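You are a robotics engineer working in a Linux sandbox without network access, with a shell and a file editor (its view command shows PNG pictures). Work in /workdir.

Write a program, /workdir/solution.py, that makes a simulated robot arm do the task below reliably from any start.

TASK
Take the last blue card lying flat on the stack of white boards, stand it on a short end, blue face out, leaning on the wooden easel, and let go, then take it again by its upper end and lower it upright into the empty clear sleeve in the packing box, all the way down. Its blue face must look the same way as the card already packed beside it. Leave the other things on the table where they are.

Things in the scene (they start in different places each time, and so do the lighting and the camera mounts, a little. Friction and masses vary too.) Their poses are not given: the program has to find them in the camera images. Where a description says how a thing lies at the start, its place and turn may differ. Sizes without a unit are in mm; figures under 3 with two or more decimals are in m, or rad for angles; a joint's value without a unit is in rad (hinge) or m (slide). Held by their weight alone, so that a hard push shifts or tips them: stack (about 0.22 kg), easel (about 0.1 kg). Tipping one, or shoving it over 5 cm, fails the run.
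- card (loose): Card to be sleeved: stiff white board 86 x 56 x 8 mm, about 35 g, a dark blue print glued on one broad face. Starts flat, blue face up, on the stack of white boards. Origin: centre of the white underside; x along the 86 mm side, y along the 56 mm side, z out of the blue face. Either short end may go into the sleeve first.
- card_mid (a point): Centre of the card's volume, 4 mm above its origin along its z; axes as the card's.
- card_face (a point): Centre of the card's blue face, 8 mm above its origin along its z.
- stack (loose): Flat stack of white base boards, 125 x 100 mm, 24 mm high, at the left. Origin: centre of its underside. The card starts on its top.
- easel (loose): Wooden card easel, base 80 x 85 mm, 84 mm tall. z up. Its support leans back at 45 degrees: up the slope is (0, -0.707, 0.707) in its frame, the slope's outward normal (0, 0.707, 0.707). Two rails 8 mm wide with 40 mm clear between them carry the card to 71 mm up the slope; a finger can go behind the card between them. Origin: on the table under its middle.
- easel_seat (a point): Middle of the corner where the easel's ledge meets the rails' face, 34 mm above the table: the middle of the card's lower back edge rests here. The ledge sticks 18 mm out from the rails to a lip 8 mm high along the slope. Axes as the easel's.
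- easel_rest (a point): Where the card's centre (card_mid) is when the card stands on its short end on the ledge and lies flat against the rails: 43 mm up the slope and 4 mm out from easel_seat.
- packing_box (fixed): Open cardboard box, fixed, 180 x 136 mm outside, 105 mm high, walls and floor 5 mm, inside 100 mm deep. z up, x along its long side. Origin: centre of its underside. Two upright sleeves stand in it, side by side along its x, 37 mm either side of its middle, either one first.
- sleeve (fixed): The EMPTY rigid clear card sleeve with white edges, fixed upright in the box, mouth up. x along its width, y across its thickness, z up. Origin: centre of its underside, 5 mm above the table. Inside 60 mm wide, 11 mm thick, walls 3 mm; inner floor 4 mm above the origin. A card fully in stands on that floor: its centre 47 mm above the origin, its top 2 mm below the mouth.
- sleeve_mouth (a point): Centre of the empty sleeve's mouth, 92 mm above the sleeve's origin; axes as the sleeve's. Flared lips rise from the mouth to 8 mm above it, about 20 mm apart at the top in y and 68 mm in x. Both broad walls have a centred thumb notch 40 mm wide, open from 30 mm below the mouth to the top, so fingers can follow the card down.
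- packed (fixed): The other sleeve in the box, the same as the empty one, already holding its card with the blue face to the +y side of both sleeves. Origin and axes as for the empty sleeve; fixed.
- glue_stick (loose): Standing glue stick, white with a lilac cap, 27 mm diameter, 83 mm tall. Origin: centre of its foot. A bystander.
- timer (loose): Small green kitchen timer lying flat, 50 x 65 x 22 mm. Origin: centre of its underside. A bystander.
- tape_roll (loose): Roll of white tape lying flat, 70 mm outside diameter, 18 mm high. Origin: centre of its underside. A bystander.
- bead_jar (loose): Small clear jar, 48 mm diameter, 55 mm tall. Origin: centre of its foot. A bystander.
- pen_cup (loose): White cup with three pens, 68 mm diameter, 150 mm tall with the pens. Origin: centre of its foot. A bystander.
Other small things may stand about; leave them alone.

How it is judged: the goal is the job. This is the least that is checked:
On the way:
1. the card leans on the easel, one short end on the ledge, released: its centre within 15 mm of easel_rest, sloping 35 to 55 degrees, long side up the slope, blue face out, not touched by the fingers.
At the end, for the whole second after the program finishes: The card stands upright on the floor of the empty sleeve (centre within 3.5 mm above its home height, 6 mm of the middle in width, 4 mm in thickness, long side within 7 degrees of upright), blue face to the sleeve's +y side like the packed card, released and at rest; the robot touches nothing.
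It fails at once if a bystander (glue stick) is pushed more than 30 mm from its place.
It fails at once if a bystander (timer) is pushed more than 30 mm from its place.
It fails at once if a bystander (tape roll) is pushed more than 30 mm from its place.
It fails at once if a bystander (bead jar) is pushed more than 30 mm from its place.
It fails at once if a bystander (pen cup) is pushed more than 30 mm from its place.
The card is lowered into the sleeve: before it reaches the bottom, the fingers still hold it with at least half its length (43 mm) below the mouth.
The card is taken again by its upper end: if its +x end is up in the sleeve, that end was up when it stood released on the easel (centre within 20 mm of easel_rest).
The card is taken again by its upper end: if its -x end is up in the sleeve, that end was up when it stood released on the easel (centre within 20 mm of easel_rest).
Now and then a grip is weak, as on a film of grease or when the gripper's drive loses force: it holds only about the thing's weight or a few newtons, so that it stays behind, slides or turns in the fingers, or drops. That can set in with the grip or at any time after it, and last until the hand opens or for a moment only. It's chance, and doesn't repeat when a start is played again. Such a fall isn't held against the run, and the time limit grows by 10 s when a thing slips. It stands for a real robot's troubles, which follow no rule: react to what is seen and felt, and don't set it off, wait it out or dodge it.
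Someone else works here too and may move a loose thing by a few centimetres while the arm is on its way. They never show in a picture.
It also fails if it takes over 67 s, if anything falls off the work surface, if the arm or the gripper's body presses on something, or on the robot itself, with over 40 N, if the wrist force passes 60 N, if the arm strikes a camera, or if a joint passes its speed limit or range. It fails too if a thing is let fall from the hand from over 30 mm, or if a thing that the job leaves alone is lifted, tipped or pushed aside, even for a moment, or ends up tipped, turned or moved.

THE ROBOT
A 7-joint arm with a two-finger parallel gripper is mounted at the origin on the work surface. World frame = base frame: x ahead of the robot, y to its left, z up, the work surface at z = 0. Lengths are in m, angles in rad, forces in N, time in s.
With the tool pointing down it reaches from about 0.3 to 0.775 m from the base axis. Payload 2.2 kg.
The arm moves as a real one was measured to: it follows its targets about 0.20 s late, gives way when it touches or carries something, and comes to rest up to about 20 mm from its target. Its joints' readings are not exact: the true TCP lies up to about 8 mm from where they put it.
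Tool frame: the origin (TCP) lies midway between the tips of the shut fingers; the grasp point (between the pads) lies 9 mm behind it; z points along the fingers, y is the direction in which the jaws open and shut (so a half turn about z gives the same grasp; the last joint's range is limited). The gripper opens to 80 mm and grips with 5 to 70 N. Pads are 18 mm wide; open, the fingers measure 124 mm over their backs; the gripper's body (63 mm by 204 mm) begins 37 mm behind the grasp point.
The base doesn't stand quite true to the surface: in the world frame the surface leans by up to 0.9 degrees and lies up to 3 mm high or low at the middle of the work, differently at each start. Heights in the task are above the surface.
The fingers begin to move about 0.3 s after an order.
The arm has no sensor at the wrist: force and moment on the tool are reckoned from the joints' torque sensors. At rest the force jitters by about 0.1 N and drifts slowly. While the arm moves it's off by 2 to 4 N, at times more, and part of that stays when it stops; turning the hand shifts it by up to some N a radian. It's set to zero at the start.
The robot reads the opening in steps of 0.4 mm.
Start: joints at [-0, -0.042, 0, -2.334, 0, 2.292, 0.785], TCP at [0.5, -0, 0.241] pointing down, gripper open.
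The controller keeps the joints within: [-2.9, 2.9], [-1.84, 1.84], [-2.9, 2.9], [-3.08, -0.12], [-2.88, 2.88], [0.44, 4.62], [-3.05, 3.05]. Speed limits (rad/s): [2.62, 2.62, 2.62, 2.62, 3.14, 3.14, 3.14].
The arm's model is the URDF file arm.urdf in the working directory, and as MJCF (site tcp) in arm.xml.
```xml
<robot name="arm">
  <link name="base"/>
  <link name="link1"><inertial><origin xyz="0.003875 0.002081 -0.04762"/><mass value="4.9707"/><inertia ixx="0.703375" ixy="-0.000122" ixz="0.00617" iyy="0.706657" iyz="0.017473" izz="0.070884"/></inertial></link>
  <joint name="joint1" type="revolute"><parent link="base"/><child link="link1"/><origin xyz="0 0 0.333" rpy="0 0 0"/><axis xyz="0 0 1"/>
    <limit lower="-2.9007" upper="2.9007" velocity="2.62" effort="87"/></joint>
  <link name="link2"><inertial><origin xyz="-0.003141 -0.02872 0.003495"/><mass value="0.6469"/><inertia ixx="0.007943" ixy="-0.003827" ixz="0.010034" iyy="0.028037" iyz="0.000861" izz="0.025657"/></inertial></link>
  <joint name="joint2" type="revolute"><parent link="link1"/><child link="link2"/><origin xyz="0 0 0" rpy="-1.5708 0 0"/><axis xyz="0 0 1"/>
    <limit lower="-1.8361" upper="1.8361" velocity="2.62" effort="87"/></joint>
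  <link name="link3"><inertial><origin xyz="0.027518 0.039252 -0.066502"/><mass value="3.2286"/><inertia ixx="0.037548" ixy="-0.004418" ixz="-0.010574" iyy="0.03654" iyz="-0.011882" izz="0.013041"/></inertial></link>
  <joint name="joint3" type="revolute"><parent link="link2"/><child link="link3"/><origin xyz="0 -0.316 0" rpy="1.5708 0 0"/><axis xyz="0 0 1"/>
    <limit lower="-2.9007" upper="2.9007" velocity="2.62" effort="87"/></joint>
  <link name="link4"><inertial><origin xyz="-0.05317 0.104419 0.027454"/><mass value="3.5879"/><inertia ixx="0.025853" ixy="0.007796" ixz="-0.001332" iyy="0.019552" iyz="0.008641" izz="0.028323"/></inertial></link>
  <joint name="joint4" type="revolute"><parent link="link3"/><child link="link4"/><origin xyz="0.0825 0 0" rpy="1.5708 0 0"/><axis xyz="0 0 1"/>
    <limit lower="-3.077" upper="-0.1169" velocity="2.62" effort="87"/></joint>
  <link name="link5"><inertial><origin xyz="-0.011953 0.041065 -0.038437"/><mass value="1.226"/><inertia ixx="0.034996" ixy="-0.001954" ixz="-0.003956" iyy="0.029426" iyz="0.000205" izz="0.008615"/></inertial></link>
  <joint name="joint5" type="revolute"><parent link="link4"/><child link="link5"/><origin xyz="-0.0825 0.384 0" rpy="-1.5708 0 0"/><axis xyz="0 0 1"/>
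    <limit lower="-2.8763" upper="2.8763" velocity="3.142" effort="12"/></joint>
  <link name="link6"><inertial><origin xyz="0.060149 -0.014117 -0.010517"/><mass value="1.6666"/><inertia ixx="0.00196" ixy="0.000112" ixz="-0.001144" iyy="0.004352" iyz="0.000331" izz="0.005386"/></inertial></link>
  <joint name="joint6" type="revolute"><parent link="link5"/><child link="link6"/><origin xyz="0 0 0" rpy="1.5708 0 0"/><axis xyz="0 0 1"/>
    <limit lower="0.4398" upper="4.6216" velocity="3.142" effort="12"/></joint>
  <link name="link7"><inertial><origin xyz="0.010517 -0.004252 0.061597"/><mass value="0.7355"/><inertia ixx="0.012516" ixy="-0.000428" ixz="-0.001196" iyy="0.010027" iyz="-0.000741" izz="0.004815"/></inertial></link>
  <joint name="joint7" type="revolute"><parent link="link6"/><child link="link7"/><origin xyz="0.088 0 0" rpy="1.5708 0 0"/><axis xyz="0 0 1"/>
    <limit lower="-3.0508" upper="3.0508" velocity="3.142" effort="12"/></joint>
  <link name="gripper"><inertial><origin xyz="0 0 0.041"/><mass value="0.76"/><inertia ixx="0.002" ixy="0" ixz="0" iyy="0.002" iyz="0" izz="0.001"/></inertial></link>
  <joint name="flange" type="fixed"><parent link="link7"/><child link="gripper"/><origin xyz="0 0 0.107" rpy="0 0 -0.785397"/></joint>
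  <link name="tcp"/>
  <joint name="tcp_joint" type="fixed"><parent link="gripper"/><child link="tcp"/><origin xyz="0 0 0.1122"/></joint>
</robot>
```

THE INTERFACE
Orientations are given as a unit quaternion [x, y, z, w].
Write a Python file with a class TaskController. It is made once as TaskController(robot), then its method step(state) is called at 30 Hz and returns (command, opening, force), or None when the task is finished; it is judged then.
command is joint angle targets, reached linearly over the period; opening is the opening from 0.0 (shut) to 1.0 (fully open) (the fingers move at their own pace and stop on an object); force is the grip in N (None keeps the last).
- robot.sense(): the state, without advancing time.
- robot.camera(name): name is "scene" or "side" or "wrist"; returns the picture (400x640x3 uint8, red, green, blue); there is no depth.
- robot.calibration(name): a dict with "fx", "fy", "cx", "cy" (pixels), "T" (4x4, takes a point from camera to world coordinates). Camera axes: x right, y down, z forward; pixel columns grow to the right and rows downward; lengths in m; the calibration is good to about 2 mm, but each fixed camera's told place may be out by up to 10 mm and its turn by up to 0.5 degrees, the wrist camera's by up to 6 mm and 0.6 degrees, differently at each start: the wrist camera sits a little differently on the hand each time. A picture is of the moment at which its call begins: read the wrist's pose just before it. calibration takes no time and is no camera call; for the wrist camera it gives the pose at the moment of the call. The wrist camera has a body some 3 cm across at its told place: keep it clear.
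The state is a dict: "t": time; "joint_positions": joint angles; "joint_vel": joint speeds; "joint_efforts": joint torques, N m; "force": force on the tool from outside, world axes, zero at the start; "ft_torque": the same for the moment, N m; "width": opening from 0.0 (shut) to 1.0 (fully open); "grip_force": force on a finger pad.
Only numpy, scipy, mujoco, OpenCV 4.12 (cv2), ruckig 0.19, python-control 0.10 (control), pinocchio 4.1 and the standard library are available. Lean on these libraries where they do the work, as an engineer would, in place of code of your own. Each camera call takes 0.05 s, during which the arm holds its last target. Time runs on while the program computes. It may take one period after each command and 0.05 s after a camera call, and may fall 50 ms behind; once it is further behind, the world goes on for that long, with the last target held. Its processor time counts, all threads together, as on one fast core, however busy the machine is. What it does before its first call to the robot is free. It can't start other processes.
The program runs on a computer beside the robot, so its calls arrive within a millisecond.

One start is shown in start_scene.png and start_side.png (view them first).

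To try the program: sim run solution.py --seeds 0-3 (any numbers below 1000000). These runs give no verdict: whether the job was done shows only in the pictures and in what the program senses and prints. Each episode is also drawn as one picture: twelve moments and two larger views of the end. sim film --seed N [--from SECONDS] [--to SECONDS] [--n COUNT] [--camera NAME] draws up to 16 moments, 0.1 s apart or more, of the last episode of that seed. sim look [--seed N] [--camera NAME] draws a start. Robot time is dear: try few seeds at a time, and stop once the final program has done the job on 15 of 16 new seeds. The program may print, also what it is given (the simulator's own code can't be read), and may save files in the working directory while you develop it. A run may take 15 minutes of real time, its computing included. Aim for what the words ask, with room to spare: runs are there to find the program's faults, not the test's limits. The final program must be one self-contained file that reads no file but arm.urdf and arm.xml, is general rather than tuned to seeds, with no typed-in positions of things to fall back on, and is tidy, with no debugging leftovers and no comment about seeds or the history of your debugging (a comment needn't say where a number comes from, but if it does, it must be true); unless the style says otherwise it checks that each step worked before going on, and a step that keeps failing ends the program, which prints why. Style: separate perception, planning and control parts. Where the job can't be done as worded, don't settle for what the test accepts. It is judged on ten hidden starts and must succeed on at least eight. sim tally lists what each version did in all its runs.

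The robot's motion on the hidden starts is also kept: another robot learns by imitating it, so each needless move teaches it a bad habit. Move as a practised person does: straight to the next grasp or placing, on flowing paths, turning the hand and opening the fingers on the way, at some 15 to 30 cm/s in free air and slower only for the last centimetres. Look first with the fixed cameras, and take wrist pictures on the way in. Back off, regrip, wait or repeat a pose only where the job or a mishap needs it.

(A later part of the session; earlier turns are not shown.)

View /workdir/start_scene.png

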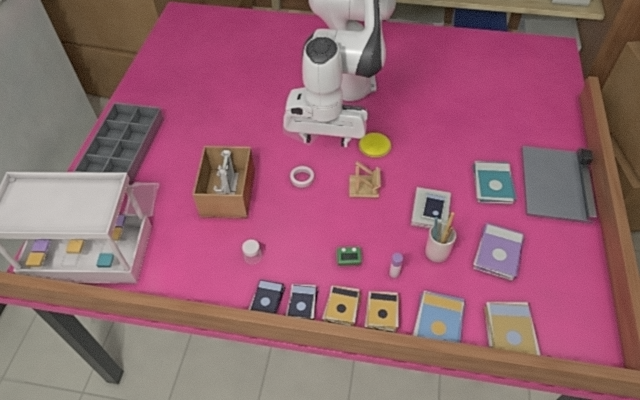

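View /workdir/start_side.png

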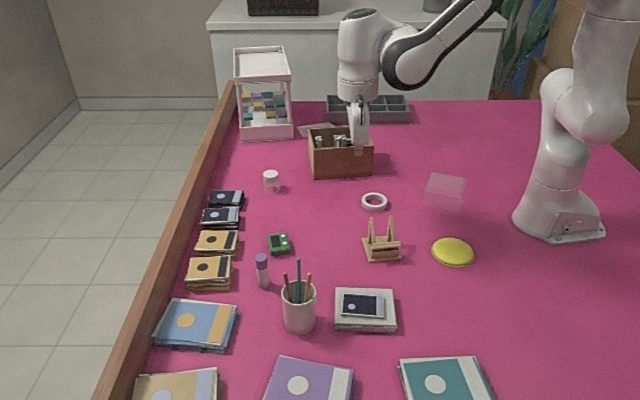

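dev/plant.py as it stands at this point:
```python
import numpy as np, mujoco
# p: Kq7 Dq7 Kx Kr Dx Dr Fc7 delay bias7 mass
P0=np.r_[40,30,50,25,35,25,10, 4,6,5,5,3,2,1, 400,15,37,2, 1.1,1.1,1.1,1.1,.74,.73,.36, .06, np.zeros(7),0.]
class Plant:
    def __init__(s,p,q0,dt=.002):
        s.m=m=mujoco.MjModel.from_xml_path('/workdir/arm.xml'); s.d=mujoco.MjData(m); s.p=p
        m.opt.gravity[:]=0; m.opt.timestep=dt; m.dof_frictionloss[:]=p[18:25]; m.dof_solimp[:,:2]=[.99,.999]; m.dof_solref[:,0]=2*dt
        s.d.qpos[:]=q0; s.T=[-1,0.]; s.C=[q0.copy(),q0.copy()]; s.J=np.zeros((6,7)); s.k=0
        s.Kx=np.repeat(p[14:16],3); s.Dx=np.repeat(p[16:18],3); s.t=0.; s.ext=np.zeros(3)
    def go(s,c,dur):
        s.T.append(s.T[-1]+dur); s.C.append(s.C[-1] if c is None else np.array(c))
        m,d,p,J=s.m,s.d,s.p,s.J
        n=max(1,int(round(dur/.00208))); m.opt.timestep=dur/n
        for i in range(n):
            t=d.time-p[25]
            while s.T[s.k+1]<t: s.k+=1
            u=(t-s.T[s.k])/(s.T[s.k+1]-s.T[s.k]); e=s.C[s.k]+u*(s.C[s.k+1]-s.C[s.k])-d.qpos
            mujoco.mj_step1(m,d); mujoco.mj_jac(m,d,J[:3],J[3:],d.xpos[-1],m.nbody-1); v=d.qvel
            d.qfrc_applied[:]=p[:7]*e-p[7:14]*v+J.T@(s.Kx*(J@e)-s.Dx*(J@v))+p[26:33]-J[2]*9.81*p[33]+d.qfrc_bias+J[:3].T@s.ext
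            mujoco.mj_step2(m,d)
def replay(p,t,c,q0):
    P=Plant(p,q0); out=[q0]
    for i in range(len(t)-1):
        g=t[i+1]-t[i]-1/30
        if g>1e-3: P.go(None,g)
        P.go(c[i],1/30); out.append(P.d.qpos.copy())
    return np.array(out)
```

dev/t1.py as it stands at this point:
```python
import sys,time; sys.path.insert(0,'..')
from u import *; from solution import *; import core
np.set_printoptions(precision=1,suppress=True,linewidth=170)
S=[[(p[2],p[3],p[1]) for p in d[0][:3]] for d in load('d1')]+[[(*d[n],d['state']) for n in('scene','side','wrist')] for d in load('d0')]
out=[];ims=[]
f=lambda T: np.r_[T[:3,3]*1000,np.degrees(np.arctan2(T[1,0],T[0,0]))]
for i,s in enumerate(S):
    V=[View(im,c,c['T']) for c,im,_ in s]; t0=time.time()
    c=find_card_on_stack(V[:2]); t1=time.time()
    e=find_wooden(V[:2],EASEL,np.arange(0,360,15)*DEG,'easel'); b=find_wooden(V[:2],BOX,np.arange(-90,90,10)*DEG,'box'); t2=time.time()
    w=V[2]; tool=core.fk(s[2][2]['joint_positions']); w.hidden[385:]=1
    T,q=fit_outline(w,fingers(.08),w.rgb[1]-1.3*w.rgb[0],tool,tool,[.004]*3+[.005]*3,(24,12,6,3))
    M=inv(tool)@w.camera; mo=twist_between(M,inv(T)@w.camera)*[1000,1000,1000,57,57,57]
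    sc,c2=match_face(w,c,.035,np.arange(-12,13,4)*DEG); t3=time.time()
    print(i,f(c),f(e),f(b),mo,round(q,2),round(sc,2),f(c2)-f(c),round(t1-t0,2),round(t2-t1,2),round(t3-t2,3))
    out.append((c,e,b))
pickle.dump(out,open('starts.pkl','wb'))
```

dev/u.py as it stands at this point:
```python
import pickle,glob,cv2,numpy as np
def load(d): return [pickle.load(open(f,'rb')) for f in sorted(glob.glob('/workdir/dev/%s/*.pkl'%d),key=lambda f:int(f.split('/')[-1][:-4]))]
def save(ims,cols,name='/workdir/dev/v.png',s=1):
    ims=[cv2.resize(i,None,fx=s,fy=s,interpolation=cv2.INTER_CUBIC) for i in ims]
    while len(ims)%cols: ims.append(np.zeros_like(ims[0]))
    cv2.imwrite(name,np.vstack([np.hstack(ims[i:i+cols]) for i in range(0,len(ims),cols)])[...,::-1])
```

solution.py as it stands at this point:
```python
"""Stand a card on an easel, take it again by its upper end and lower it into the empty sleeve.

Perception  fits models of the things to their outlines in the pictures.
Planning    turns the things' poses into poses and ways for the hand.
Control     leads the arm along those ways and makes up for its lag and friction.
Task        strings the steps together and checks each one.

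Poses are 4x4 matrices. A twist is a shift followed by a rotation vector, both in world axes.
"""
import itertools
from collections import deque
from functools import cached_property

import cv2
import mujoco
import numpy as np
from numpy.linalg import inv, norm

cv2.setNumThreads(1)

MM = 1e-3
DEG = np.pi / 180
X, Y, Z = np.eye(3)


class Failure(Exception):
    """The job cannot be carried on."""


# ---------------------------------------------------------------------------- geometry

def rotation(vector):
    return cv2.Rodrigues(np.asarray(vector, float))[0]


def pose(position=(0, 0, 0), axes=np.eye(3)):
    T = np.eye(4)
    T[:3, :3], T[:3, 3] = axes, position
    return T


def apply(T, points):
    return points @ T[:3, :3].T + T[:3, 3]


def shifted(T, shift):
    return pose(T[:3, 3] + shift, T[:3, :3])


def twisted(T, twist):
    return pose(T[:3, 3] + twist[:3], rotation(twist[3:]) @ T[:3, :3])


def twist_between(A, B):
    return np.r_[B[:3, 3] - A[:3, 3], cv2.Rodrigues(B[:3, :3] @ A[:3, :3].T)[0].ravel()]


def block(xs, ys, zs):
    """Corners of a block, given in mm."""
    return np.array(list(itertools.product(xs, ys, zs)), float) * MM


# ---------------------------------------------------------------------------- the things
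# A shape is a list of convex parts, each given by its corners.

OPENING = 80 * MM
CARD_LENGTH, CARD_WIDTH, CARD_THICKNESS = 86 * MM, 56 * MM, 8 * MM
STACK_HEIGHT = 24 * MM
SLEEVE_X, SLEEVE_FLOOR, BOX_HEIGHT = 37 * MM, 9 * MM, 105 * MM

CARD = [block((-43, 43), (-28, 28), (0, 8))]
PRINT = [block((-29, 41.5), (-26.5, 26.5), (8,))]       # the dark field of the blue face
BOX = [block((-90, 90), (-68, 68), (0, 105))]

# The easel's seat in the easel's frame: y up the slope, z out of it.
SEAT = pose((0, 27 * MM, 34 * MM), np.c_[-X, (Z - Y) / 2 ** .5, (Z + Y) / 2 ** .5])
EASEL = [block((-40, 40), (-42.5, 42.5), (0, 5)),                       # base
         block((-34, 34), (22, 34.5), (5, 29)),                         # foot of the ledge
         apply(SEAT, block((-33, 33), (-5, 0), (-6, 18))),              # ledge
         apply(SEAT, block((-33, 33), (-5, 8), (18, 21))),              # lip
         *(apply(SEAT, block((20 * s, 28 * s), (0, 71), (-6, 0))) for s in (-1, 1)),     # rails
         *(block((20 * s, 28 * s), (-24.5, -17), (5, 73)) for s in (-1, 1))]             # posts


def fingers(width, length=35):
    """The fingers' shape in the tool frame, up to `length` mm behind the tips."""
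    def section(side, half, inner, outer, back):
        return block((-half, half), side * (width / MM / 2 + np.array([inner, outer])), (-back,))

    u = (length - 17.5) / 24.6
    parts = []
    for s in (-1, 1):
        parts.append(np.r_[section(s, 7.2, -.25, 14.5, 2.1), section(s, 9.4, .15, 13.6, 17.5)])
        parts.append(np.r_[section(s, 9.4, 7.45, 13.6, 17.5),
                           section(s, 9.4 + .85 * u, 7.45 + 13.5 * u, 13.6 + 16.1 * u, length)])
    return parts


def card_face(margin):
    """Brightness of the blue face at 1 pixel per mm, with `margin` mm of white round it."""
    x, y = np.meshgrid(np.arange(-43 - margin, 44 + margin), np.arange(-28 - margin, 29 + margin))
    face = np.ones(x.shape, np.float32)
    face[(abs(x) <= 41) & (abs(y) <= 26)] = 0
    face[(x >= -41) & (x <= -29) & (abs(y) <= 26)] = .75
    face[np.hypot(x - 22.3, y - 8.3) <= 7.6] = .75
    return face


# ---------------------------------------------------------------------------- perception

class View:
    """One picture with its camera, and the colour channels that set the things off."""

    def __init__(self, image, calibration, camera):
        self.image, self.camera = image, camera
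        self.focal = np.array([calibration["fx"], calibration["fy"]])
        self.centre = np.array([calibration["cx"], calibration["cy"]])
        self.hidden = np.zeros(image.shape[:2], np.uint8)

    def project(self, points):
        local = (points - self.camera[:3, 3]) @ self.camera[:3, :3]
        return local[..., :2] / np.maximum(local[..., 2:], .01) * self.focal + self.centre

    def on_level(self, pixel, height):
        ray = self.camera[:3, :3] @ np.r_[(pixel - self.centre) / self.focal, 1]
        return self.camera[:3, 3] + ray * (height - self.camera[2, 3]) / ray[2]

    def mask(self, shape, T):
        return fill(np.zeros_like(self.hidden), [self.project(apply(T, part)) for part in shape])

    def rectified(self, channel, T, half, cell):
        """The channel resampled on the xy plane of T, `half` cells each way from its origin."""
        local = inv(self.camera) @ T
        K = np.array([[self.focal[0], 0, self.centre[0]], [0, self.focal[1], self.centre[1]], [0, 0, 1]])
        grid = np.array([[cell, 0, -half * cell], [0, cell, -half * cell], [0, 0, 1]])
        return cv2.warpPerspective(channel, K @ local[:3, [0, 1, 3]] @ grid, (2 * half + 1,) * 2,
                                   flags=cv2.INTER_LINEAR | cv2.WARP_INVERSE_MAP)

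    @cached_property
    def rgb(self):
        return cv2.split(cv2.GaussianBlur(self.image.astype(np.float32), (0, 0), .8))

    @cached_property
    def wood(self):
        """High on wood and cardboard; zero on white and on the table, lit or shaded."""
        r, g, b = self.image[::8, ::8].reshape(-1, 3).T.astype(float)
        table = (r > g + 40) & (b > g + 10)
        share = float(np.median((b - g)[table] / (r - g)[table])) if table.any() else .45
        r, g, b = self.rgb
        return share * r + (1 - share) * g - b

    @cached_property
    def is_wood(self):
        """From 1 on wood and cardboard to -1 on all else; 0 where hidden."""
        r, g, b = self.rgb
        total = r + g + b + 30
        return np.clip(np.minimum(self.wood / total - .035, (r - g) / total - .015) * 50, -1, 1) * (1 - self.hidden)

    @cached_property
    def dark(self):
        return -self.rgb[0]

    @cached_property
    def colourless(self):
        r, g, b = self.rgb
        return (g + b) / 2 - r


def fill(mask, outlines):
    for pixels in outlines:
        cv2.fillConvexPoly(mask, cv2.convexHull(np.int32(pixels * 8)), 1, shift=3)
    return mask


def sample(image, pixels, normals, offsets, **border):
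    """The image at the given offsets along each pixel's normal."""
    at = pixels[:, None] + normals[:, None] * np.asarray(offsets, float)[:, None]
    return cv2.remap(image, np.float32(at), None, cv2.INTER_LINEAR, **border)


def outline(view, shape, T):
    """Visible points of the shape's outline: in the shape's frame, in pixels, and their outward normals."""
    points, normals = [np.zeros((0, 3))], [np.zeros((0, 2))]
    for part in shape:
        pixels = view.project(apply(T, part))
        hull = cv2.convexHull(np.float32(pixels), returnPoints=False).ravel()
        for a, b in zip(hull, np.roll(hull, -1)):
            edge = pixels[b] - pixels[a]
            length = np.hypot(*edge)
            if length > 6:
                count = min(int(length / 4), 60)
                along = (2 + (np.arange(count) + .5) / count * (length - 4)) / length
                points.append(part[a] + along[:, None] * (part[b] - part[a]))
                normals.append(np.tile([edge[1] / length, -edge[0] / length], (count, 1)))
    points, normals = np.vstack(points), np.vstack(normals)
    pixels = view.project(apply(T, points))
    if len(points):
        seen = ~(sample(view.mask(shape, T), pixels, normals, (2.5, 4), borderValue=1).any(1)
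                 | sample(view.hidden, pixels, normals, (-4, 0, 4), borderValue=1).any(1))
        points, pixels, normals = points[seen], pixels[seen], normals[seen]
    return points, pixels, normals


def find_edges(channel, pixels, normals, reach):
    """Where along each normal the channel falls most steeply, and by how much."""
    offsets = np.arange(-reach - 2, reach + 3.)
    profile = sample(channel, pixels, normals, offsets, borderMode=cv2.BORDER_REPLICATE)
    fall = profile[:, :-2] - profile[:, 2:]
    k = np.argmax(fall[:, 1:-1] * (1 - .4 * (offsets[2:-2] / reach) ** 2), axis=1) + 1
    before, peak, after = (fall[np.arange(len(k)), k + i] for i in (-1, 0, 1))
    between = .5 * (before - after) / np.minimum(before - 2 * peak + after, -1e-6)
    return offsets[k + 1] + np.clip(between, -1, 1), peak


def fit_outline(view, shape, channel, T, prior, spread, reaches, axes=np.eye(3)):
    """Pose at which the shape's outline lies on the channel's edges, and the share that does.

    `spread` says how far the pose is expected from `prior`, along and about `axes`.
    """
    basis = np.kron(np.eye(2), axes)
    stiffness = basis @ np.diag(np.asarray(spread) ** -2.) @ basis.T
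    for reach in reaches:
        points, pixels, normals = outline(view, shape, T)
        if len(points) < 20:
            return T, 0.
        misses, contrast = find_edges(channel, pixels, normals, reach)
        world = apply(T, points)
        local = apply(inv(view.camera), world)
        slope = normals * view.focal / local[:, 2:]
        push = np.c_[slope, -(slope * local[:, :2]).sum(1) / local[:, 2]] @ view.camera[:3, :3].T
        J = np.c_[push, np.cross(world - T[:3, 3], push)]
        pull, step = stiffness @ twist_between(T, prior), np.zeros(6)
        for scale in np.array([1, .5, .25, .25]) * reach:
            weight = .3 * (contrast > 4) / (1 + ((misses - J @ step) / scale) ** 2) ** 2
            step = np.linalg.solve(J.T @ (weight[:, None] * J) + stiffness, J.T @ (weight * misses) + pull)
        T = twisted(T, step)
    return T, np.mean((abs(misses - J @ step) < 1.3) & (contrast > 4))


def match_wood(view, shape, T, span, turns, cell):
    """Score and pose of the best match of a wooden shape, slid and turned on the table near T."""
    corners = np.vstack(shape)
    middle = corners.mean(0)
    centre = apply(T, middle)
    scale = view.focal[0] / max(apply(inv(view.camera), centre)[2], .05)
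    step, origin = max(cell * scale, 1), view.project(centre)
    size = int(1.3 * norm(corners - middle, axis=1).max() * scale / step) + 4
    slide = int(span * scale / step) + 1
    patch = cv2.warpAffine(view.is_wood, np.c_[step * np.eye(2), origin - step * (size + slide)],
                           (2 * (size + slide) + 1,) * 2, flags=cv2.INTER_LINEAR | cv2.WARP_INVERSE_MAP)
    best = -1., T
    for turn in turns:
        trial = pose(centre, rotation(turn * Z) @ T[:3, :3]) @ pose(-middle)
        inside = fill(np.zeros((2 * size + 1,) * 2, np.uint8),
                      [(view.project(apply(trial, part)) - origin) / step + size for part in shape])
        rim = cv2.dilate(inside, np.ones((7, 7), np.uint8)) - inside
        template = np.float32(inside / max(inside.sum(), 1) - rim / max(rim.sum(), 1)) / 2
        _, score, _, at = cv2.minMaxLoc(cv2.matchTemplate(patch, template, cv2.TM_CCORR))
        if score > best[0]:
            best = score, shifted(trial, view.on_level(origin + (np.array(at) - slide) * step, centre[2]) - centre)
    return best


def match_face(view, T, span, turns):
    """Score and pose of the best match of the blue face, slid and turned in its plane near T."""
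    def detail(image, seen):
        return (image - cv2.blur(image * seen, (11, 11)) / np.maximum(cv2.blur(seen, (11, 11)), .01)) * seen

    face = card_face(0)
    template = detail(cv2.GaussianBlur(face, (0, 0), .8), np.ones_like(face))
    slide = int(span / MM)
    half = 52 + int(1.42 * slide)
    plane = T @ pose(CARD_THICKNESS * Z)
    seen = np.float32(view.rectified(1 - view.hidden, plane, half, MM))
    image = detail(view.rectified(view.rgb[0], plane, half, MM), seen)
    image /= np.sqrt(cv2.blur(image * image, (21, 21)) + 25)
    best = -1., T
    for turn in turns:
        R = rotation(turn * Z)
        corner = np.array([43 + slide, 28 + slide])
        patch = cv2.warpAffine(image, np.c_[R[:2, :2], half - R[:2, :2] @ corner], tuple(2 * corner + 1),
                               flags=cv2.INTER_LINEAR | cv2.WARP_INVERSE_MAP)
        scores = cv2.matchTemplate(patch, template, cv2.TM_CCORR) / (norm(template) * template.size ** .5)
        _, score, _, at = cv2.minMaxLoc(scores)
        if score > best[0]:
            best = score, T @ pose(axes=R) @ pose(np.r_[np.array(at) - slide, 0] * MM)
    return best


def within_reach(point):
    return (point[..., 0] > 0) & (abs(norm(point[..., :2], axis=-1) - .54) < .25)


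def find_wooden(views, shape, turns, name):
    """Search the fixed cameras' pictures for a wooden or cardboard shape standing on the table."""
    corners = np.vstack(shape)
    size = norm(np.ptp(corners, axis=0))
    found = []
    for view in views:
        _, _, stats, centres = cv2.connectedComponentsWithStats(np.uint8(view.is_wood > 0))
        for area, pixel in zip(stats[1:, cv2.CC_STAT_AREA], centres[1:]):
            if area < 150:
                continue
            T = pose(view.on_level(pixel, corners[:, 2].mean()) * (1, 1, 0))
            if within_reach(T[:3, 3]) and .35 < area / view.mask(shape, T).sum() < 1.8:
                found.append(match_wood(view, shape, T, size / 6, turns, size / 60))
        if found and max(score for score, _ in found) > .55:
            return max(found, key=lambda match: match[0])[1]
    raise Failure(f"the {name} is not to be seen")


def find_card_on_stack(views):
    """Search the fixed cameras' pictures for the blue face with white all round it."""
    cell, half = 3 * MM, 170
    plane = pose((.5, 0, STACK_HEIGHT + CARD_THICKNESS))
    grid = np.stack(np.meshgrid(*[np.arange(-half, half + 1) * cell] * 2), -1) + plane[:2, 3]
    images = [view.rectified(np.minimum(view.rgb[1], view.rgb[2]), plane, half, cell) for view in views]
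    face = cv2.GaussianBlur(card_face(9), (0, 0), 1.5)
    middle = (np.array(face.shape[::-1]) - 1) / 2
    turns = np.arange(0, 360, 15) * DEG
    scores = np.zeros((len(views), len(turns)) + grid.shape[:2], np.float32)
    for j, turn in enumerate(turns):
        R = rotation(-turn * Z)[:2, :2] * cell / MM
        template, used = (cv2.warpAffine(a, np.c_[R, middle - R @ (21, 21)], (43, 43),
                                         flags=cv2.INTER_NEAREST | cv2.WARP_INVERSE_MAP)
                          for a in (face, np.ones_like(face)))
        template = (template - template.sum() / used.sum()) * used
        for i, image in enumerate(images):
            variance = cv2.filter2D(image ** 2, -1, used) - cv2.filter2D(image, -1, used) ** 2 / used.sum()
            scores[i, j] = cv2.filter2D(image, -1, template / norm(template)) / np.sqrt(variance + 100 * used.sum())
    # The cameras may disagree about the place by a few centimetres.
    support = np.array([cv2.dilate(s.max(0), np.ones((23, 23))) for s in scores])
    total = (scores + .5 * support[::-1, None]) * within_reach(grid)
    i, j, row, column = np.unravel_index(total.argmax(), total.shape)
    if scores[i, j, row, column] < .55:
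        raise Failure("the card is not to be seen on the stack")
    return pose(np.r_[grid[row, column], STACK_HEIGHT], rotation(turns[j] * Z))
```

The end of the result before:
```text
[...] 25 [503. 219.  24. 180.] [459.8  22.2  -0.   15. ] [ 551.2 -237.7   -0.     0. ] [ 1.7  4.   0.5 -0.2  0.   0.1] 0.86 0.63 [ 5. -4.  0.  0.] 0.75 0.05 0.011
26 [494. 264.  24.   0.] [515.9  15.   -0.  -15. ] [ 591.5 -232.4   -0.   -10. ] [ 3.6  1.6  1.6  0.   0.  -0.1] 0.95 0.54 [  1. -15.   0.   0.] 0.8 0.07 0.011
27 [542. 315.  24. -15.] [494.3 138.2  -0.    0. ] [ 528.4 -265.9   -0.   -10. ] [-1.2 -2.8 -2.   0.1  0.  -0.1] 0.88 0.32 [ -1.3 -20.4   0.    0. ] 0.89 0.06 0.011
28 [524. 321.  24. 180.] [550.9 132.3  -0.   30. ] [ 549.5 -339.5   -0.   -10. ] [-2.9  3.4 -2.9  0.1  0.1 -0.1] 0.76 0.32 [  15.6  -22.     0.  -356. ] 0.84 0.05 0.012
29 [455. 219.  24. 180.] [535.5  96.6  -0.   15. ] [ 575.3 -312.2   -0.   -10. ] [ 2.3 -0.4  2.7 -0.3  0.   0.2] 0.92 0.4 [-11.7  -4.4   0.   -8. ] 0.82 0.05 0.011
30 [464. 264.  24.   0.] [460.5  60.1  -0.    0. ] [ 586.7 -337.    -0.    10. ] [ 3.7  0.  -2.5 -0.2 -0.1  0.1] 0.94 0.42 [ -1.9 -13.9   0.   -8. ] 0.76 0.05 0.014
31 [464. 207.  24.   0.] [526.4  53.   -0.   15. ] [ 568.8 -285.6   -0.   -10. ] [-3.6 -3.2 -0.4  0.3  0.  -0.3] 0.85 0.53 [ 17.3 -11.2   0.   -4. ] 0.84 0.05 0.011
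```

```bash
cd /workdir; python - <<'E'
s=open('solution.py').read()
s=s[:s.index('def find_wooden')]
s+='''def find_wooden(views, shape, turns, name):
    """Search the pictures for a wooden or cardboard shape standing on the table."""
    corners = np.vstack(shape)
    size = norm(np.ptp(corners, axis=0))
    for view in views:
        found = [(0., None)]
        _, _, stats, centres = cv2.connectedComponentsWithStats(np.uint8(view.is_wood > 0))
        for pixel, area in zip(centres[1:], stats[1:, cv2.CC_STAT_AREA]):
            T = pose(view.on_level(pixel, corners[:, 2].mean()) * (1, 1, 0))
            if area > 150 and within_reach(T[:3, 3]) and .35 * view.mask(shape, T).sum() < area:
                for turn in turns:
                    matches = [match_wood(v, shape, T, size / 4, [turn], size / 50) for v in views]
                    found.append((np.mean([score for score, _ in matches]), matches[-1][1]))
        score, T = max(found, key=lambda match: match[0])
        if score > .5:
            return T
    raise Failure(f"the {name} is not to be seen")


def find_card(views, height, surround):
    """Search the pictures for the card lying blue face up at about this height.

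    `surround` gives the channel of a view in which whatever lies round the card is bright.
    """
    cell, half = 4 * MM, 125
    plane = pose((.5, 0, height + CARD_THICKNESS))
    grid = np.stack(np.meshgrid(*[np.arange(-half, half + 1) * cell] * 2), -1) + plane[:2, 3]
    turns = np.arange(0, 180, 15) * DEG
    kernels = []
    for turn in turns:
        field, rim = (fill(np.zeros((33, 33), np.uint8), [(part @ rotation(-turn * Z))[:, :2] / cell + 16])
                      for part in (block((-32, 32), (-23, 23), (0,)), block((-46, 46), (-37, 37), (0,))))
        rim -= cv2.dilate(field, np.ones((3, 3), np.uint8))
        kernels.append(np.float32(rim / rim.sum() - field / field.sum()))
    found = []
    for view in views:
        image = view.rectified(surround(view), plane, half, cell)
        contrast = np.array([cv2.filter2D(image, -1, kernel) for kernel in kernels])
        peaks = contrast.max(0) * within_reach(grid)
        for _ in range(3):
            row, column = np.unravel_index(peaks.argmax(), peaks.shape)
            peaks[norm(grid - grid[row, column], axis=-1) < .06] = 0
            T = pose(np.r_[grid[row, column], height], rotation(turns[contrast[:, row, column].argmax()] * Z))
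            found.append(match_face(view, T, 14 * MM, np.add.outer([0, 180], [-12, -6, 0, 6, 12]).ravel() * DEG))
    return max(found, key=lambda match: match[0])
'''
open('solution.py','w').write(s)
s=open('dev/t1.py').read()
s=s.replace("c=find_card_on_stack(V[:2])","s0,c=find_card(V[:2],.024,lambda v:np.minimum(v.rgb[1],v.rgb[2]))").replace("V[:2],EASEL","V,EASEL").replace("print(i,f(c)","print(i,round(s0,2),f(c)").replace("mo,round(q,2),","")
open('dev/t1.py','w').write(s)
E
cd dev; OMP_NUM_THREADS=1 python t1.py
```

```text
0 0.54 [553.1 204.8  24.  -15. ] [475.8  18.6   0.  -30. ] [ 524.3 -318.1   -0.   -10. ] 0.6 [ 4.5 -6.4  0.   0. ] 0.18 0.32 0.009
1 0.48 [527.5 306.3  24.  -27. ] [479.4  20.1   0.  -15. ] [ 605.2 -260.9   -0.     0. ] 0.38 [ -9.  -21.2   0.    4. ] 0.16 0.31 0.009
2 0.57 [501.9 341.3  24.    9. ] [546.3 -13.2   0.  -15. ] [ 572.3 -242.7   -0.     0. ] 0.16 [-18.2 -32.2   0.    0. ] 0.16 0.3 0.009
3 0.57 [393.7 269.6  24.   -6. ] [571.6  -2.9   0.    0. ] [ 525.5 -288.6   -0.    20. ] 0.5 [  7.7 -12.9   0.    0. ] 0.16 0.31 0.009
4 0.46 [557.9 214.1  24.  -21. ] [523.8  32.4   0.    0. ] [ 552.9 -236.7   -0.     0. ] 0.7 [  3.7 -10.    0.    0. ] 0.16 0.31 0.009
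5 0.55 [541.2 277.7  24.  -15. ] [451.6 102.9   0.    0. ] [ 526.  -204.3   -0.    10. ] 0.38 [10.7 -9.   0.  -4. ] 0.16 0.3 0.009
6 0.27 [524. 313.  24. -90.] [477.   -6.2   0.   15. ] [ 458.3 -309.2   -0.    10. ] 0.29 [ 4. -5.  0.  0.] 0.16 0.3 0.008
7 0.54 [507.1 261.5  24.   -3. ] [509.1   5.3  -0.  -15. ] [ 517.3 -237.9   -0.     0. ] 0.76 [ 0.8 -3.   0.   0. ] 0.16 0.31 0.011
8 0.34 [491.1 309.7  24.    3. ] [430.   64.2  -0.    0. ] [ 541.6 -380.3   -0.     0. ] 0.35 [-9.3 -6.2  0.   4. ] 0.17 0.32 0.009
9 0.49 [486.4 311.6  24.   30. ] [509.9  46.3   0.  -15. ] [ 554.3 -279.8   -0.    10. ] 0.37 [  4.6 -30.    0.   -4. ] 0.16 0.31 0.009
10 0.5 [493.9 274.8  24.   12. ] [537.6 122.8   0.    0. ] [ 542.5 -243.3   -0.    10. ] 0.61 [  2.5 -10.8   0.   -4. ] 0.17 0.31 0.009
11 0.52 [479.1 227.5  24.  -36. ] [515.4   2.5   0.  -15. ] [ 610.1 -317.8   -0.    10. ] 0.39 [ -6.4 -13.9   0.    0. ] 0.16 0.31 0.009
12 0.29 [445.8 268.7  24.  -15. ] [572.9 127.8   0.    0. ] [ 578. -322.   -0.    0.] 0.63 [-5.4 -4.8  0.   0. ] 0.18 0.31 0.009
13 0.62 [556.2 353.9  24.  -21. ] [510.6  77.7   0.   15. ] [ 472.2 -301.5   -0.     0. ] 0.1 [ 14.  -41.8   0.    0. ] 0.17 0.31 0.009
14 0.46 [516.1 206.2  24.    6. ] [501.6  59.8   0.  -15. ] [ 509.5 -247.9   -0.     0. ] 0.62 [ -1.2 -10.4   0.    4. ] 0.17 0.31 0.009
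15 0.52 [506.7 276.2  24.  -15. ] [494.  129.5  -0.   15. ] [ 526.  -232.9   -0.    10. ] 0.81 [10.8 -6.   0.   0. ] 0.2 0.32 0.009
16 0.32 [505.6 295.9  24.    9. ] [489.1  25.7   0.    0. ] [ 553.3 -327.3   -0.    20. ] 0.57 [ -4.  -18.4   0.    4. ] 0.17 0.31 0.009
17 0.58 [503. 267.  24.   0.] [496.3 -30.9   0.    0. ] [ 520.3 -276.6   -0.   -20. ] 0.58 [14.  6.  0.  0.] 0.17 0.31 0.009
18 0.51 [471.9 279.9  24.  -15. ] [559.2  81.6   0.   15. ] [ 593.1 -242.9   -0.   -20. ] 0.66 [  3.6 -18.    0.    4. ] 0.17 0.36 0.009
19 0.38 [486.3 310.6  24.  -15. ] [494.3  35.4  -0.  -15. ] [ 564.3 -333.3   -0.     0. ] 0.36 [21.6 -9.3  0.   4. ] 0.16 0.31 0.009
20 0.49 [445.8 199.9  24.    6. ] [503.1  56.2  -0.  -15. ] [ 593.6 -382.9   -0.    10. ] 0.6 [-2.4 -6.3  0.   0. ] 0.17 0.31 0.009
21 0.51 [567.5 320.3  24.  -30. ] [484.7   1.1   0.    0. ] [ 575.1 -338.8   -0.    10. ] 0.24 [ 13.6 -15.5   0.    4. ] 0.18 0.4 0.009
22 0.57 [521.2 306.2  24.   15. ] [516.4 103.7  -0.  -15. ] [ 550.2 -299.7   -0.    10. ] 0.31 [  9.7 -12.9   0.    0. ] 0.17 0.36 0.009
23 0.53 [486.5 274.5  24.  -15. ] [499.2  81.8   0.    0. ] [ 531.8 -331.7   -0.     0. ] 0.62 [ 6.2 -3.7  0.   0. ] 0.17 0.32 0.01
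24 0.53 [426.1 205.2  24.  -12. ] [573.4  42.3  -0.  -15. ] [ 608.7 -312.2   -0.     0. ] 0.55 [8.3 5.4 0.  0. ] 0.17 0.31 0.009
25 0.49 [487. 221.  24.   0.] [464.9  16.8   0.   15. ] [ 547.5 -230.6   -0.     0. ] 0.72 [ 9. -6.  0.  0.] 0.17 0.36 0.009
26 0.51 [495.3 262.7  24.    3. ] [511.1   2.3   0.  -15. ] [ 587.3 -235.2   -0.   -10. ] 0.55 [ -0.3 -14.    0.    0. ] 0.17 0.39 0.009
27 0.58 [525.9 308.6  24.  -15. ] [489.6 119.1   0.    0. ] [ 509.5 -269.2   -0.     0. ] 0.31 [ 14.1 -13.1   0.    0. ] 0.18 0.39 0.009
28 0.52 [512.6 310.2  24.    6. ] [565.7 110.5   0.   15. ] [ 550.6 -352.7   -0.   -10. ] 0.33 [ 15.4 -12.5   0.    0. ] 0.18 0.33 0.012
29 0.45 [425.7 237.6  24.   -6. ] [526.1  93.1   0.   15. ] [ 566.2 -294.2   -0.   -10. ] 0.49 [  4.8 -21.6   0.    0. ] 0.18 0.35 0.009
30 0.43 [463.9 259.9  24.  -12. ] [462.2  48.6   0.    0. ] [ 597.5 -361.5   -0.    10. ] 0.41 [-1.4 -9.9  0.   4. ] 0.18 0.31 0.009
31 0.33 [462.7 205.5  24.   -6. ] [542.5  45.7   0.   15. ] [ 569.4 -288.6   -0.   -10. ] 0.55 [18.2 -8.9  0.   0. ] 0.17 0.3 0.009
```

```bash
cd /workdir; python - <<'E'
s=open('solution.py').read()
s=s.replace("def match_face(view, T, span, turns):","def match_face(view, T, span, turns, margin=0):")
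s=s.replace("face = card_face(0)","face = card_face(margin)").replace("half = 52 + int(1.42 * slide)","half = 52 + int(1.42 * (slide + margin))").replace("corner = np.array([43 + slide, 28 + slide])","corner = np.array([43, 28]) + slide + margin")
s=s.replace("found.append(match_face(view, T, 14 * MM, np.add.outer([0, 180], [-12, -6, 0, 6, 12]).ravel() * DEG))","found.append(match_face(view, T, 16 * MM, np.add.outer([0, 90, 180, 270], [-8, 0, 8]).ravel() * DEG, 3))")
s=s.replace("found.append((np.mean([score for score, _ in matches]), matches[-1][1]))","found.append((np.mean([score for score, _ in matches]), best_of(matches)[1]))")
s=s.replace("score, T = max(found, key=lambda match: match[0])","score, T = best_of(found)").replace("return max(found, key=lambda match: match[0])","return best_of(found)")
s=s.replace("def within_reach","def best_of(matches):\n    return max(matches, key=lambda match: match[0])\n\n\ndef within_reach")
s+='''

def levelled(T):
    """T with its z axis made vertical."""
    up = np.sign(T[2, 2])
    return pose(T[:3, 3], rotation(np.arctan2(T[1, 0], T[0, 0]) * Z) * (1, up, up))


def share_in_view(view, shape, T):
    points = apply(T, np.vstack([(part[:, None] + part[None]).reshape(-1, 3) / 2 for part in shape]))
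    return 1 - sample(view.hidden, view.project(points), np.zeros((len(points), 2)), [0], borderValue=1).mean()


class Eyes:
    """Takes the pictures and keeps the latest estimates of the things' poses."""

    ON_TABLE = (.02, .02, .004, .012, .012, .2)     # spread of a standing thing's pose

    def __init__(self, robot, kinematics):
        self.robot, self.kinematics = robot, kinematics
        self.mount = None       # the wrist camera in the tool frame
        self.card = None        # the card in the world while it is loose
        self.held = None        # the card in the tool frame while it is held
        self.easel = self.box = None
        self.slot = None        # the empty sleeve's side of the box, +1 or -1

    def fixed_view(self, name):
        calibration = self.robot.calibration(name)
        return View(self.robot.camera(name), calibration, np.array(calibration["T"]))

    def wrist_view(self):
        state, calibration = self.robot.sense(), self.robot.calibration("wrist")
        image = self.robot.camera("wrist")
        tool, width = self.kinematics.tool(state["joint_positions"]), state["width"] * OPENING
        if self.mount is None:
            self.mount = self.measure_mount(View(image, calibration, inv(tool) @ calibration["T"]), width)
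        view = View(image, calibration, tool @ self.mount)
        view.tool = tool
        view.hidden = view.mask(fingers(width, 46) + [block((-30, 17), (-100, 100), (-50, -46))], tool)
        return view

    @staticmethod
    def measure_mount(view, width):
        """Where the wrist camera really sits, from where it sees the fingers."""
        view.hidden[-18:] = 1
        r, g, _ = view.rgb
        T, quality = fit_outline(view, fingers(width), g - 1.3 * r, pose(), pose(),
                                 [.004] * 3 + [.005] * 3, (24, 12, 6, 3))
        if quality < .5:
            raise Failure("the wrist camera does not see the fingers where they should be")
        return inv(T) @ view.camera

    def survey(self):
        views = [self.fixed_view("scene"), self.fixed_view("side")]
        wrist = self.wrist_view()
        score, self.card = find_card(views, STACK_HEIGHT, lambda view: np.minimum(view.rgb[1], view.rgb[2]))
        if score < .25:
            raise Failure("the card is not to be seen on the stack")
        self.easel = find_wooden(views + [wrist], EASEL, np.arange(0, 360, 15) * DEG, "easel")
        self.box = find_wooden(views[:1], BOX, np.arange(-90, 90, 10) * DEG, "box")
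        self.box = fit_outline(views[0], BOX, views[0].wood, self.box, self.box, self.ON_TABLE, (6, 3))[0]
        self.slot = self.empty_side(views[0])[0]
        self.see_easel(wrist)

    def empty_side(self, view):
        """Which sleeve lacks a card's white top edge, and how plainly."""
        light = []
        for side in (-1, 1):
            edge = np.array([[side * SLEEVE_X + x * MM, 0, SLEEVE_FLOOR + CARD_LENGTH] for x in range(-14, 15, 2)])
            pixels = view.project(apply(self.box, edge))
            light.append(np.median(sample(view.rgb[2], pixels, np.zeros_like(pixels), [0])))
        return (1 if light[0] > light[1] else -1), abs(light[0] - light[1]) / max(*light, 1)

    def see_wooden(self, view, shape, T, may_move):
        """A better pose for a wooden thing last seen at T, or None if this view gives none."""
        def fit(start, reaches):
            return fit_outline(view, shape, view.wood, start, levelled(start), self.ON_TABLE, reaches)

        if share_in_view(view, shape, T) < .15:
            return None
        found, quality = fit(T, (8, 4, 3) if may_move else (24, 10, 4, 3))
        if quality < .75 and may_move:
            found, quality = fit(match_wood(view, shape, T, .045, np.arange(-16, 17, 8) * DEG, 2 * MM)[1], (8, 4, 3))
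        self.note = quality
        return found if quality > .7 else None

    def see_easel(self, view):
        found = self.see_wooden(view, EASEL, self.easel, may_move=True)
        if found is not None:
            self.easel = found
        return found is not None

    def see_box(self, view):
        found = self.see_wooden(view, BOX, self.box, may_move=False)
        if found is not None:
            self.box = found
        return found is not None

    def see_face(self, view, T, spread, prior=lambda T: T):
        """A better pose for the card last seen at T, from its blue face, or None."""
        if share_in_view(view, PRINT, T) < .6:
            return None
        score, start = match_face(view, T, 6 * MM, np.array([-3, 0, 3]) * DEG)
        if score < .5:
            score, start = match_face(view, T, 45 * MM, np.arange(-24, 25, 4) * DEG)
        found, quality = fit_outline(view, PRINT, view.dark, start, prior(start), spread, (4, 3, 2), T[:3, :3])
        self.note = score, quality
        return found if score > .3 and quality > .7 else None

    def see_flat_card(self, view):
        found = self.see_face(view, self.card, self.ON_TABLE, levelled)
        if found is not None:
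            self.card = found
        return found is not None

    def see_card_held_flat(self, view):
        T = view.tool @ self.held
        found, quality = fit_outline(view, PRINT, view.dark, T, T, (.005, .002, .003, .02, .1, .02),
                                     (5, 3, 2), T[:3, :3])
        self.note = quality
        if quality > .7:
            self.held = inv(view.tool) @ found
        view.hidden |= view.mask(CARD, view.tool @ self.held)
        return quality > .7

    def see_card_held_by_end(self, view):
        T = view.tool @ self.held
        found, quality = fit_outline(view, CARD, view.colourless, T, T, (.003, .001, .001, .005, .01, .01),
                                     (8, 4, 3), T[:3, :3])
        self.note = quality
        if quality > .7:
            self.held = inv(view.tool) @ found
        view.hidden |= view.mask(CARD, view.tool @ self.held)
        return quality > .7

    def see_card_on_easel(self, view):
        """Follow the easel, and the card on it by its face or, seen edge on, by its outline."""
        on_easel, hand = inv(self.easel) @ self.card, view.hidden
        view.hidden = hand | view.mask(CARD, self.card)
        self.see_easel(view)
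        view.hidden = hand
        self.card = T = self.easel @ on_easel
        sight = view.camera[:3, 3] - T[:3, 3]
        if sight @ T[:3, 2] > .35 * norm(sight):
            found = self.see_face(view, T, (.005, .005, .003, .02, .03, .05))
        else:
            found, quality = fit_outline(view, CARD, view.colourless, T, T, (.002, .001, .003, .01, .02, .01),
                                         (8, 4, 3), T[:3, :3])
            self.note = quality
            found = found if quality > .7 else None
        if found is not None:
            self.card = found
        return found is not None


# ---------------------------------------------------------------------------- planning
# A way is a list of legs: (pose of the tool at the leg's end, speed).

FAST, NEAR, SLOW = .27, .13, .06
LEAN = 20 * DEG             # of the hand over the flat card: keeps the camera back and the hand high at the easel
TIP_HEIGHT = 4 * MM         # of the leaning tool above the flat card's underside
GRIP_DEPTH = 19 * MM        # of the fingertips below the card's upper end


def between(A, B, shift, turn):
    return twisted(A, twist_between(A, B) * np.repeat([shift, turn], 3))


def at_height(T, height):
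    return shifted(T, (height - T[2, 3]) * Z)


def flat_grip(card):
    """The tool in the card's frame, jaws across the width, camera over the end that is easier on the wrist."""
    end = X if card[:3, 0] @ (X + Y) > 0 else -X
    x, z = np.cos(LEAN) * end + np.sin(LEAN) * Z, np.sin(LEAN) * end - np.cos(LEAN) * Z
    return pose(TIP_HEIGHT * Z, np.c_[x, np.cross(z, x), z])


def end_grip(card):
    """The tool in the leaning card's frame, jaws across the thickness, camera away from the robot."""
    up = X * np.sign(card[2, 0])
    x = Y * np.sign(card[:2, 1] @ card[:2, 3])
    return pose(up * (CARD_LENGTH / 2 - GRIP_DEPTH) + CARD_THICKNESS / 2 * Z, np.c_[x, np.cross(x, up), -up])


def resting_card(easel, held):
    """The held card's pose at rest on the easel, the end under the camera on the ledge."""
    x = -Y * np.sign(held[0, 0])
    return easel @ SEAT @ pose(CARD_LENGTH / 2 * Y, np.c_[x, np.cross(Z, x), Z])


def sleeved_card(box, slot, held):
    """The held card's pose on the sleeve's floor, blue face to the box's +y side."""
    x = -Z * np.sign(held[2, 0])
    middle = (slot * SLEEVE_X, 0, SLEEVE_FLOOR + CARD_LENGTH / 2)
    return box @ pose(middle, np.c_[x, np.cross(Y, x), Y]) @ pose(-CARD_THICKNESS / 2 * Z)


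def off_easel(T, easel, up, out):
    """T shifted up the easel's slope and out of it, in mm."""
    return shifted(T, (easel @ SEAT)[:3, :3] @ (0, up * MM, out * MM))


def way_to_flat_card(start, goal):
    crest = between(start, goal, .8, .9)
    return [(at_height(crest, min(start[2, 3], goal[2, 3] + .09)), FAST),
            (shifted(goal, .03 * Z), NEAR * 1.4), (goal, SLOW)]


def way_to_easel(start, goal, easel):
    above = off_easel(goal, easel, 32, 30)
    return [(shifted(start, .045 * Z), NEAR * 1.4),
            (at_height(between(start, above, .45, .5), above[2, 3] + .015), FAST), (above, FAST),
            (off_easel(goal, easel, 20, 7), NEAR), (off_easel(goal, easel, 1.5, 1.5), SLOW)]


def way_to_upper_end(start, goal, easel):
    clear = shifted(start, -.025 * start[:3, 2])
    behind = off_easel(goal, easel, 46, 6)
    crest = off_easel(between(clear, behind, .6, .65), easel, 8, 18)
    return [(clear, NEAR), (crest, FAST), (behind, FAST), (off_easel(goal, easel, 32, 0), NEAR), (goal, SLOW * 1.3)]


def way_to_sleeve(start, goal, easel):
    clear = off_easel(start, easel, 20, 9)
    up = goal[:3, 2] * -1
    above = shifted(goal, (BOX_HEIGHT - SLEEVE_FLOOR + .02) * up)
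    return [(clear, NEAR), (at_height(between(clear, above, .12, .5), above[2, 3] - .02), FAST),
            (at_height(between(clear, above, .5, 1), above[2, 3] + .012), FAST), (above, FAST),
            (shifted(above, -.035 * up), SLOW), (shifted(goal, .012 * up), NEAR), (goal, SLOW * .7)]


# ---------------------------------------------------------------------------- control

class Kinematics:
    def __init__(self):
        self.model = mujoco.MjModel.from_xml_path("arm.xml")
        self.data = mujoco.MjData(self.model)
        self.low, self.high = self.model.jnt_range.T + [[.06], [-.06]]

    def tool(self, q):
        self.data.qpos[:] = q
        mujoco.mj_kinematics(self.model, self.data)
        site = self.data.site("tcp")
        return pose(site.xpos, site.xmat.reshape(3, 3))

    def jacobian(self, point):
        """Of a point on the gripper, at the joint angles last given to `tool`."""
        mujoco.mj_comPos(self.model, self.data)
        J = np.zeros((6, 7))
        mujoco.mj_jac(self.model, self.data, J[:3], J[3:], point, self.model.body("gripper").id)
        return J

    def flange_dynamics(self, q):
        """The flange's Jacobian and the mass matrix."""
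        self.tool(q)
        J, M = self.jacobian(self.data.body("gripper").xpos), np.zeros((7, 7))
        mujoco.mj_forward(self.model, self.data)
        for column, unit in zip(M, np.eye(7)):
            mujoco.mj_mulM(self.model, self.data, column, unit)
        return J, M

    def solve(self, target, q):
        """Joint angles near q for a nearby pose; the elbow drifts back upright as the arm moves."""
        start = q
        for i in range(3):
            T = self.tool(q)
            J = self.jacobian(T[:3, 3])
            inverse = J.T @ inv(J @ J.T + 1e-5 * np.eye(6))
            q = q + inverse @ twist_between(T, target)
            if i == 0:
                crowding = np.maximum(q - self.high + .4, 0) - np.maximum(self.low + .4 - q, 0)
                wish = -(5 * crowding + q * np.eye(7)[2]) * norm(q - start)
                q = q + wish - inverse @ (J @ wish)
            q = np.clip(q, self.low, self.high)
        return q


class Arm:
    """Leads a point along the legs of a way, smooths its joint path and makes the arm follow that."""

    TICK = 1 / 60
    SMOOTHING = 24          # ticks
    LEAD = 6                # ticks by which a command must be early
    TURN_RATE, JOINT_RATE = 1.5, 1.7

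    # The arm's own impedance and friction, fitted to a recorded motion.
    JOINT_STIFFNESS = np.diag([37.6, 31.1, 45.4, 27.4, 32.1, 25.4, 8.2])
    JOINT_DAMPING = np.diag([5.0, 6.6, 5.6, 6.7, 3.2, 2.4, 1.1])
    FLANGE_STIFFNESS = np.diag(np.repeat([387, 13.7], 3))
    FLANGE_DAMPING = np.diag(np.repeat([37, 2.0], 3))
    FRICTION = np.array([.78, 1.11, .72, .85, .75, .63, .32])
    SAG = 3.2               # N of the hand's weight that the arm does not carry by itself

    GAIN, CREEP, CATCH_UP = .5, .012, 3.

    def __init__(self, kinematics, q):
        self.kinematics = kinematics
        self.window = np.hanning(self.SMOOTHING + 2)[1:-1]
        self.window /= self.window.sum()
        self.restart(q)

    def restart(self, q):
        """Drop the motion under way and rest at q."""
        self.lead_pose = self.kinematics.tool(q)
        self.leads = deque([np.array(q)] * self.SMOOTHING, self.SMOOTHING)
        self.references = deque([np.array(q)] * (self.LEAD + 1), self.LEAD + 1)

    def advance(self, way, leg, ticks):
        """Move on along the way from the given leg; returns the leg reached."""
        for _ in range(ticks):
            q = self.leads[-1]
            if leg < len(way):
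                goal, speed = way[leg]
                twist = twist_between(self.lead_pose, goal)
                share = self.TICK / max(norm(twist[:3]) / speed, norm(twist[3:]) / self.TURN_RATE, self.TICK)
                step = self.kinematics.solve(twisted(self.lead_pose, twist * share), q) - q
                slowing = min(1, self.JOINT_RATE * self.TICK / max(abs(step).max(), 1e-9))
                q = q + step * slowing
                self.lead_pose = twisted(self.lead_pose, twist * share * slowing)
                if norm(twist_between(self.kinematics.tool(q), self.lead_pose)) > .03:
                    raise Failure("the arm cannot reach the pose it needs")
                leg += share * slowing == 1
            self.leads.append(q)
            self.references.append(self.window @ self.leads)
        return leg

    def expected(self):
        """Where the tool should be now."""
        return self.kinematics.tool(self.references[0])

    def command(self, q, pause=0.):
        """The joint targets, given the joints' readings and any pause in the commands that will follow."""
        before, last, now = (self.references[i] for i in (-3, -2, -1))
        acceleration = (now - 2 * last + before) / self.TICK ** 2
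        velocity = (now - last) / self.TICK + acceleration * self.TICK / 2
        error = self.references[0] - q
        J, M = self.kinematics.flange_dynamics(now)
        torque = (M @ acceleration + (self.JOINT_DAMPING + J.T @ self.FLANGE_DAMPING @ J) @ velocity
                  + self.FRICTION * np.tanh((velocity + self.CATCH_UP * error) / self.CREEP) + self.SAG * J[2])
        stretch = np.linalg.solve(self.JOINT_STIFFNESS + J.T @ self.FLANGE_STIFFNESS @ J, torque)
        target = now + velocity * pause / 2 + stretch + self.GAIN * error
        return np.clip(target, *self.kinematics.model.jnt_range.T)
'''
open('solution.py','w').write(s)
E
cat > dev/t2.py <<'E'
import sys,time,pickle; sys.path.insert(0,'/workdir'); sys.path.insert(0,'/workdir/dev')
from solution import *; from plant import Plant
np.set_printoptions(precision=2,suppress=True,linewidth=170)
p=np.load('dev/p.npy'); K=Kinematics(); q0=np.array([0,-.037,0,-2.337,0,2.292,.785])
def ways(c,e,b,slot):
    g=c@flat_grip(c); w1=way_to_flat_card(K.tool(q0),g); h=inv(flat_grip(c)); r=resting_card(e,h); w2=way_to_easel(g,r@inv(h),e)
    g2=r@end_grip(r); w3=way_to_upper_end(w2[-1][0],g2,e); h2=inv(end_grip(r)); w4=way_to_sleeve(g2,sleeved_card(b,slot,h2)@inv(h2),e)
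    return [(w1,None),(w2,h),(w3,None),(w4,h2)]
def run(c,e,b,slot,pp=p,verbose=False):
    A=Arm(K,q0); P=Plant(pp,q0); out=[]; log=[]
    for w,h in ways(c,e,b,slot):
        leg=0;n=0;k=0;ticks=2;errs=[]
        while n<30:
            k+=1; leg=A.advance(w,leg,ticks); n+=leg==len(w); pic=k%8==0 and n<10
            tw=twist_between(A.expected(),K.tool(P.d.qpos)); errs.append([leg,n,norm(tw[:3])*1000,norm(tw[3:])*57]); log.append(np.r_[P.d.time,P.d.qpos,P.d.qvel,tw,K.tool(P.d.qpos)[:3,3]])
            P.go(A.command(P.d.qpos.copy(),.05*pic),1/30); ticks=2
            if pic: P.go(None,.05); ticks=5
        E=np.array(errs); out.append([E[:,2].max(),E[(E[:,1]>3)&(E[:,1]<14),2].max(),E[E[:,1]==14,2][0],E[E[:,1]>14,2].max(),E[E[:,1]>10,3].max()])
        if verbose: print(round(P.d.time,2),P.d.qpos,np.array(out[-1]))
    return np.array(out),np.array(log)
if __name__=='__main__':
    S=pickle.load(open('dev/starts.pkl','rb'))
    o,log=run(*S[0],1,verbose=True); print(abs(log[:,8:15]).max(0))
    rs=np.random.RandomState(0); pps=[p*(1+.08*rs.randn(len(p))) for _ in range(3)]
    for G in (0,.5,1.):
      for cr,cu in ((.012,3),(.006,3),(.02,3),(.012,8),(.012,1)):
        Arm.GAIN,Arm.CREEP,Arm.CATCH_UP=G,cr,cu
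        print(G,cr,cu,np.mean([run(*S[i],1,pp)[0] for i,pp in enumerate(pps)],(0,1)))
E
OMP_NUM_THREADS=1 python dev/t2.py; cd dev; python t1.py | cut -c1-45
```

```text
2.73 [ 0.54  0.6  -0.23 -2.18 -0.69  3.02  2.09] [1.98 1.34 1.17 1.14 0.11]
5.72 [ 0.04  0.38  0.09 -2.25 -0.5   2.28  0.27] [2.24 1.12 0.36 0.36 0.1 ]
8.77 [-0.26  0.26  0.1  -2.5   1.51  2.44 -0.23] [2.96 1.5  0.78 0.78 0.12]
12.98 [-0.45  0.63 -0.08 -1.83  0.07  2.45  0.39] [2.88 0.89 0.89 0.89 0.25]
[0.97 0.57 0.85 0.77 1.86 0.92 1.84]
0 0.012 3 [3.75 1.8  1.25 1.22 0.24]
0 0.006 3 [3.78 1.77 1.13 1.09 0.22]
0 0.02 3 [3.72 1.84 1.34 1.33 0.29]
0 0.012 8 [3.79 1.76 0.98 0.96 0.21]
0 0.012 1 [3.74 1.82 1.35 1.35 0.27]
0.5 0.012 3 [3.53 1.52 0.91 0.9  0.18]
0.5 0.006 3 [3.52 1.49 0.79 0.77 0.15]
0.5 0.02 3 [3.53 1.58 1.01 1.01 0.23]
0.5 0.012 8 [3.55 1.49 0.75 0.74 0.15]
0.5 0.012 1 [3.53 1.56 0.96 0.96 0.2 ]
1.0 0.012 3 [4.06 1.8  0.92 0.9  0.15]
1.0 0.006 3 [4.05 1.73 0.84 0.86 0.13]
1.0 0.02 3 [4.1  1.89 1.07 1.04 0.2 ]
1.0 0.012 8 [4.15 1.86 0.88 0.87 0.13]
1.0 0.012 1 [4.06 1.8  1.01 0.99 0.17]
0 0.52 [552.1 205.   24.  -15. ] [475.8  18.6
1 0.47 [527.4 306.   24.  -23. ] [479.4  20.1
2 0.46 [501.8 340.7  24.    7. ] [546.3 -13.2
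3 0.55 [393.6 269.9  24.   -8. ] [571.6  -2.9
4 0.45 [556.5 213.7  24.  -23. ] [523.8  32.4
5 0.56 [539.9 277.   24.  -15. ] [451.6 102.9
6 0.55 [525. 296.  24.  -0.] [477.   -6.2   0
7 0.52 [506.1 261.2  24.   -7. ] [509.1   5.3
8 0.49 [469. 300.  24.   7.] [430.   64.2  -0
9 0.42 [486.9 310.8  24.   30. ] [509.9  46.3
10 0.44 [492.7 274.4  24.    8. ] [537.6 122.
11 0.49 [479.3 227.7  24.  -38. ] [515.4   2.
12 0.29 [703.7 156.2  24.  105. ] [572.9 127.
13 0.56 [556.2 354.2  24.  -23. ] [510.6  77.
14 0.46 [515.4 204.8  24.    8. ] [501.6  59.
15 0.41 [505.7 276.4  24.  -15. ] [494.  129.
16 0.3 [505. 295.  24.  15.] [489.1  25.7   0
17 0.6 [503. 266.  24.   0.] [496.3 -30.9   0
18 0.4 [470.7 279.2  24.  -15. ] [559.2  81.6
19 0.38 [485.4 310.8  24.  -15. ] [494.3  35.
20 0.42 [445.1 199.4  24.    8. ] [503.1  56.
21 0.43 [566.7 320.8  24.  -30. ] [484.7   1.
22 0.51 [521.2 306.2  24.   15. ] [516.4 103.
23 0.48 [486.2 273.6  24.  -15. ] [499.2  81.
24 0.45 [426.1 204.8  24.   -8. ] [573.4  42.
25 0.45 [486. 220.  24.   0.] [464.9  16.8   
26 0.35 [494.8 261.3  24.    7. ] [511.1   2.
27 0.52 [525.9 308.6  24.  -15. ] [489.6 119.
28 0.39 [512.8 309.9  24.    8. ] [565.7 110.
29 0.43 [425.6 237.9  24.   -8. ] [526.1  93.
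30 0.44 [462.9 259.7  24.   -8. ] [462.2  48.
31 0.33 [461.6 205.9  24.   -8. ] [542.5  45.
```

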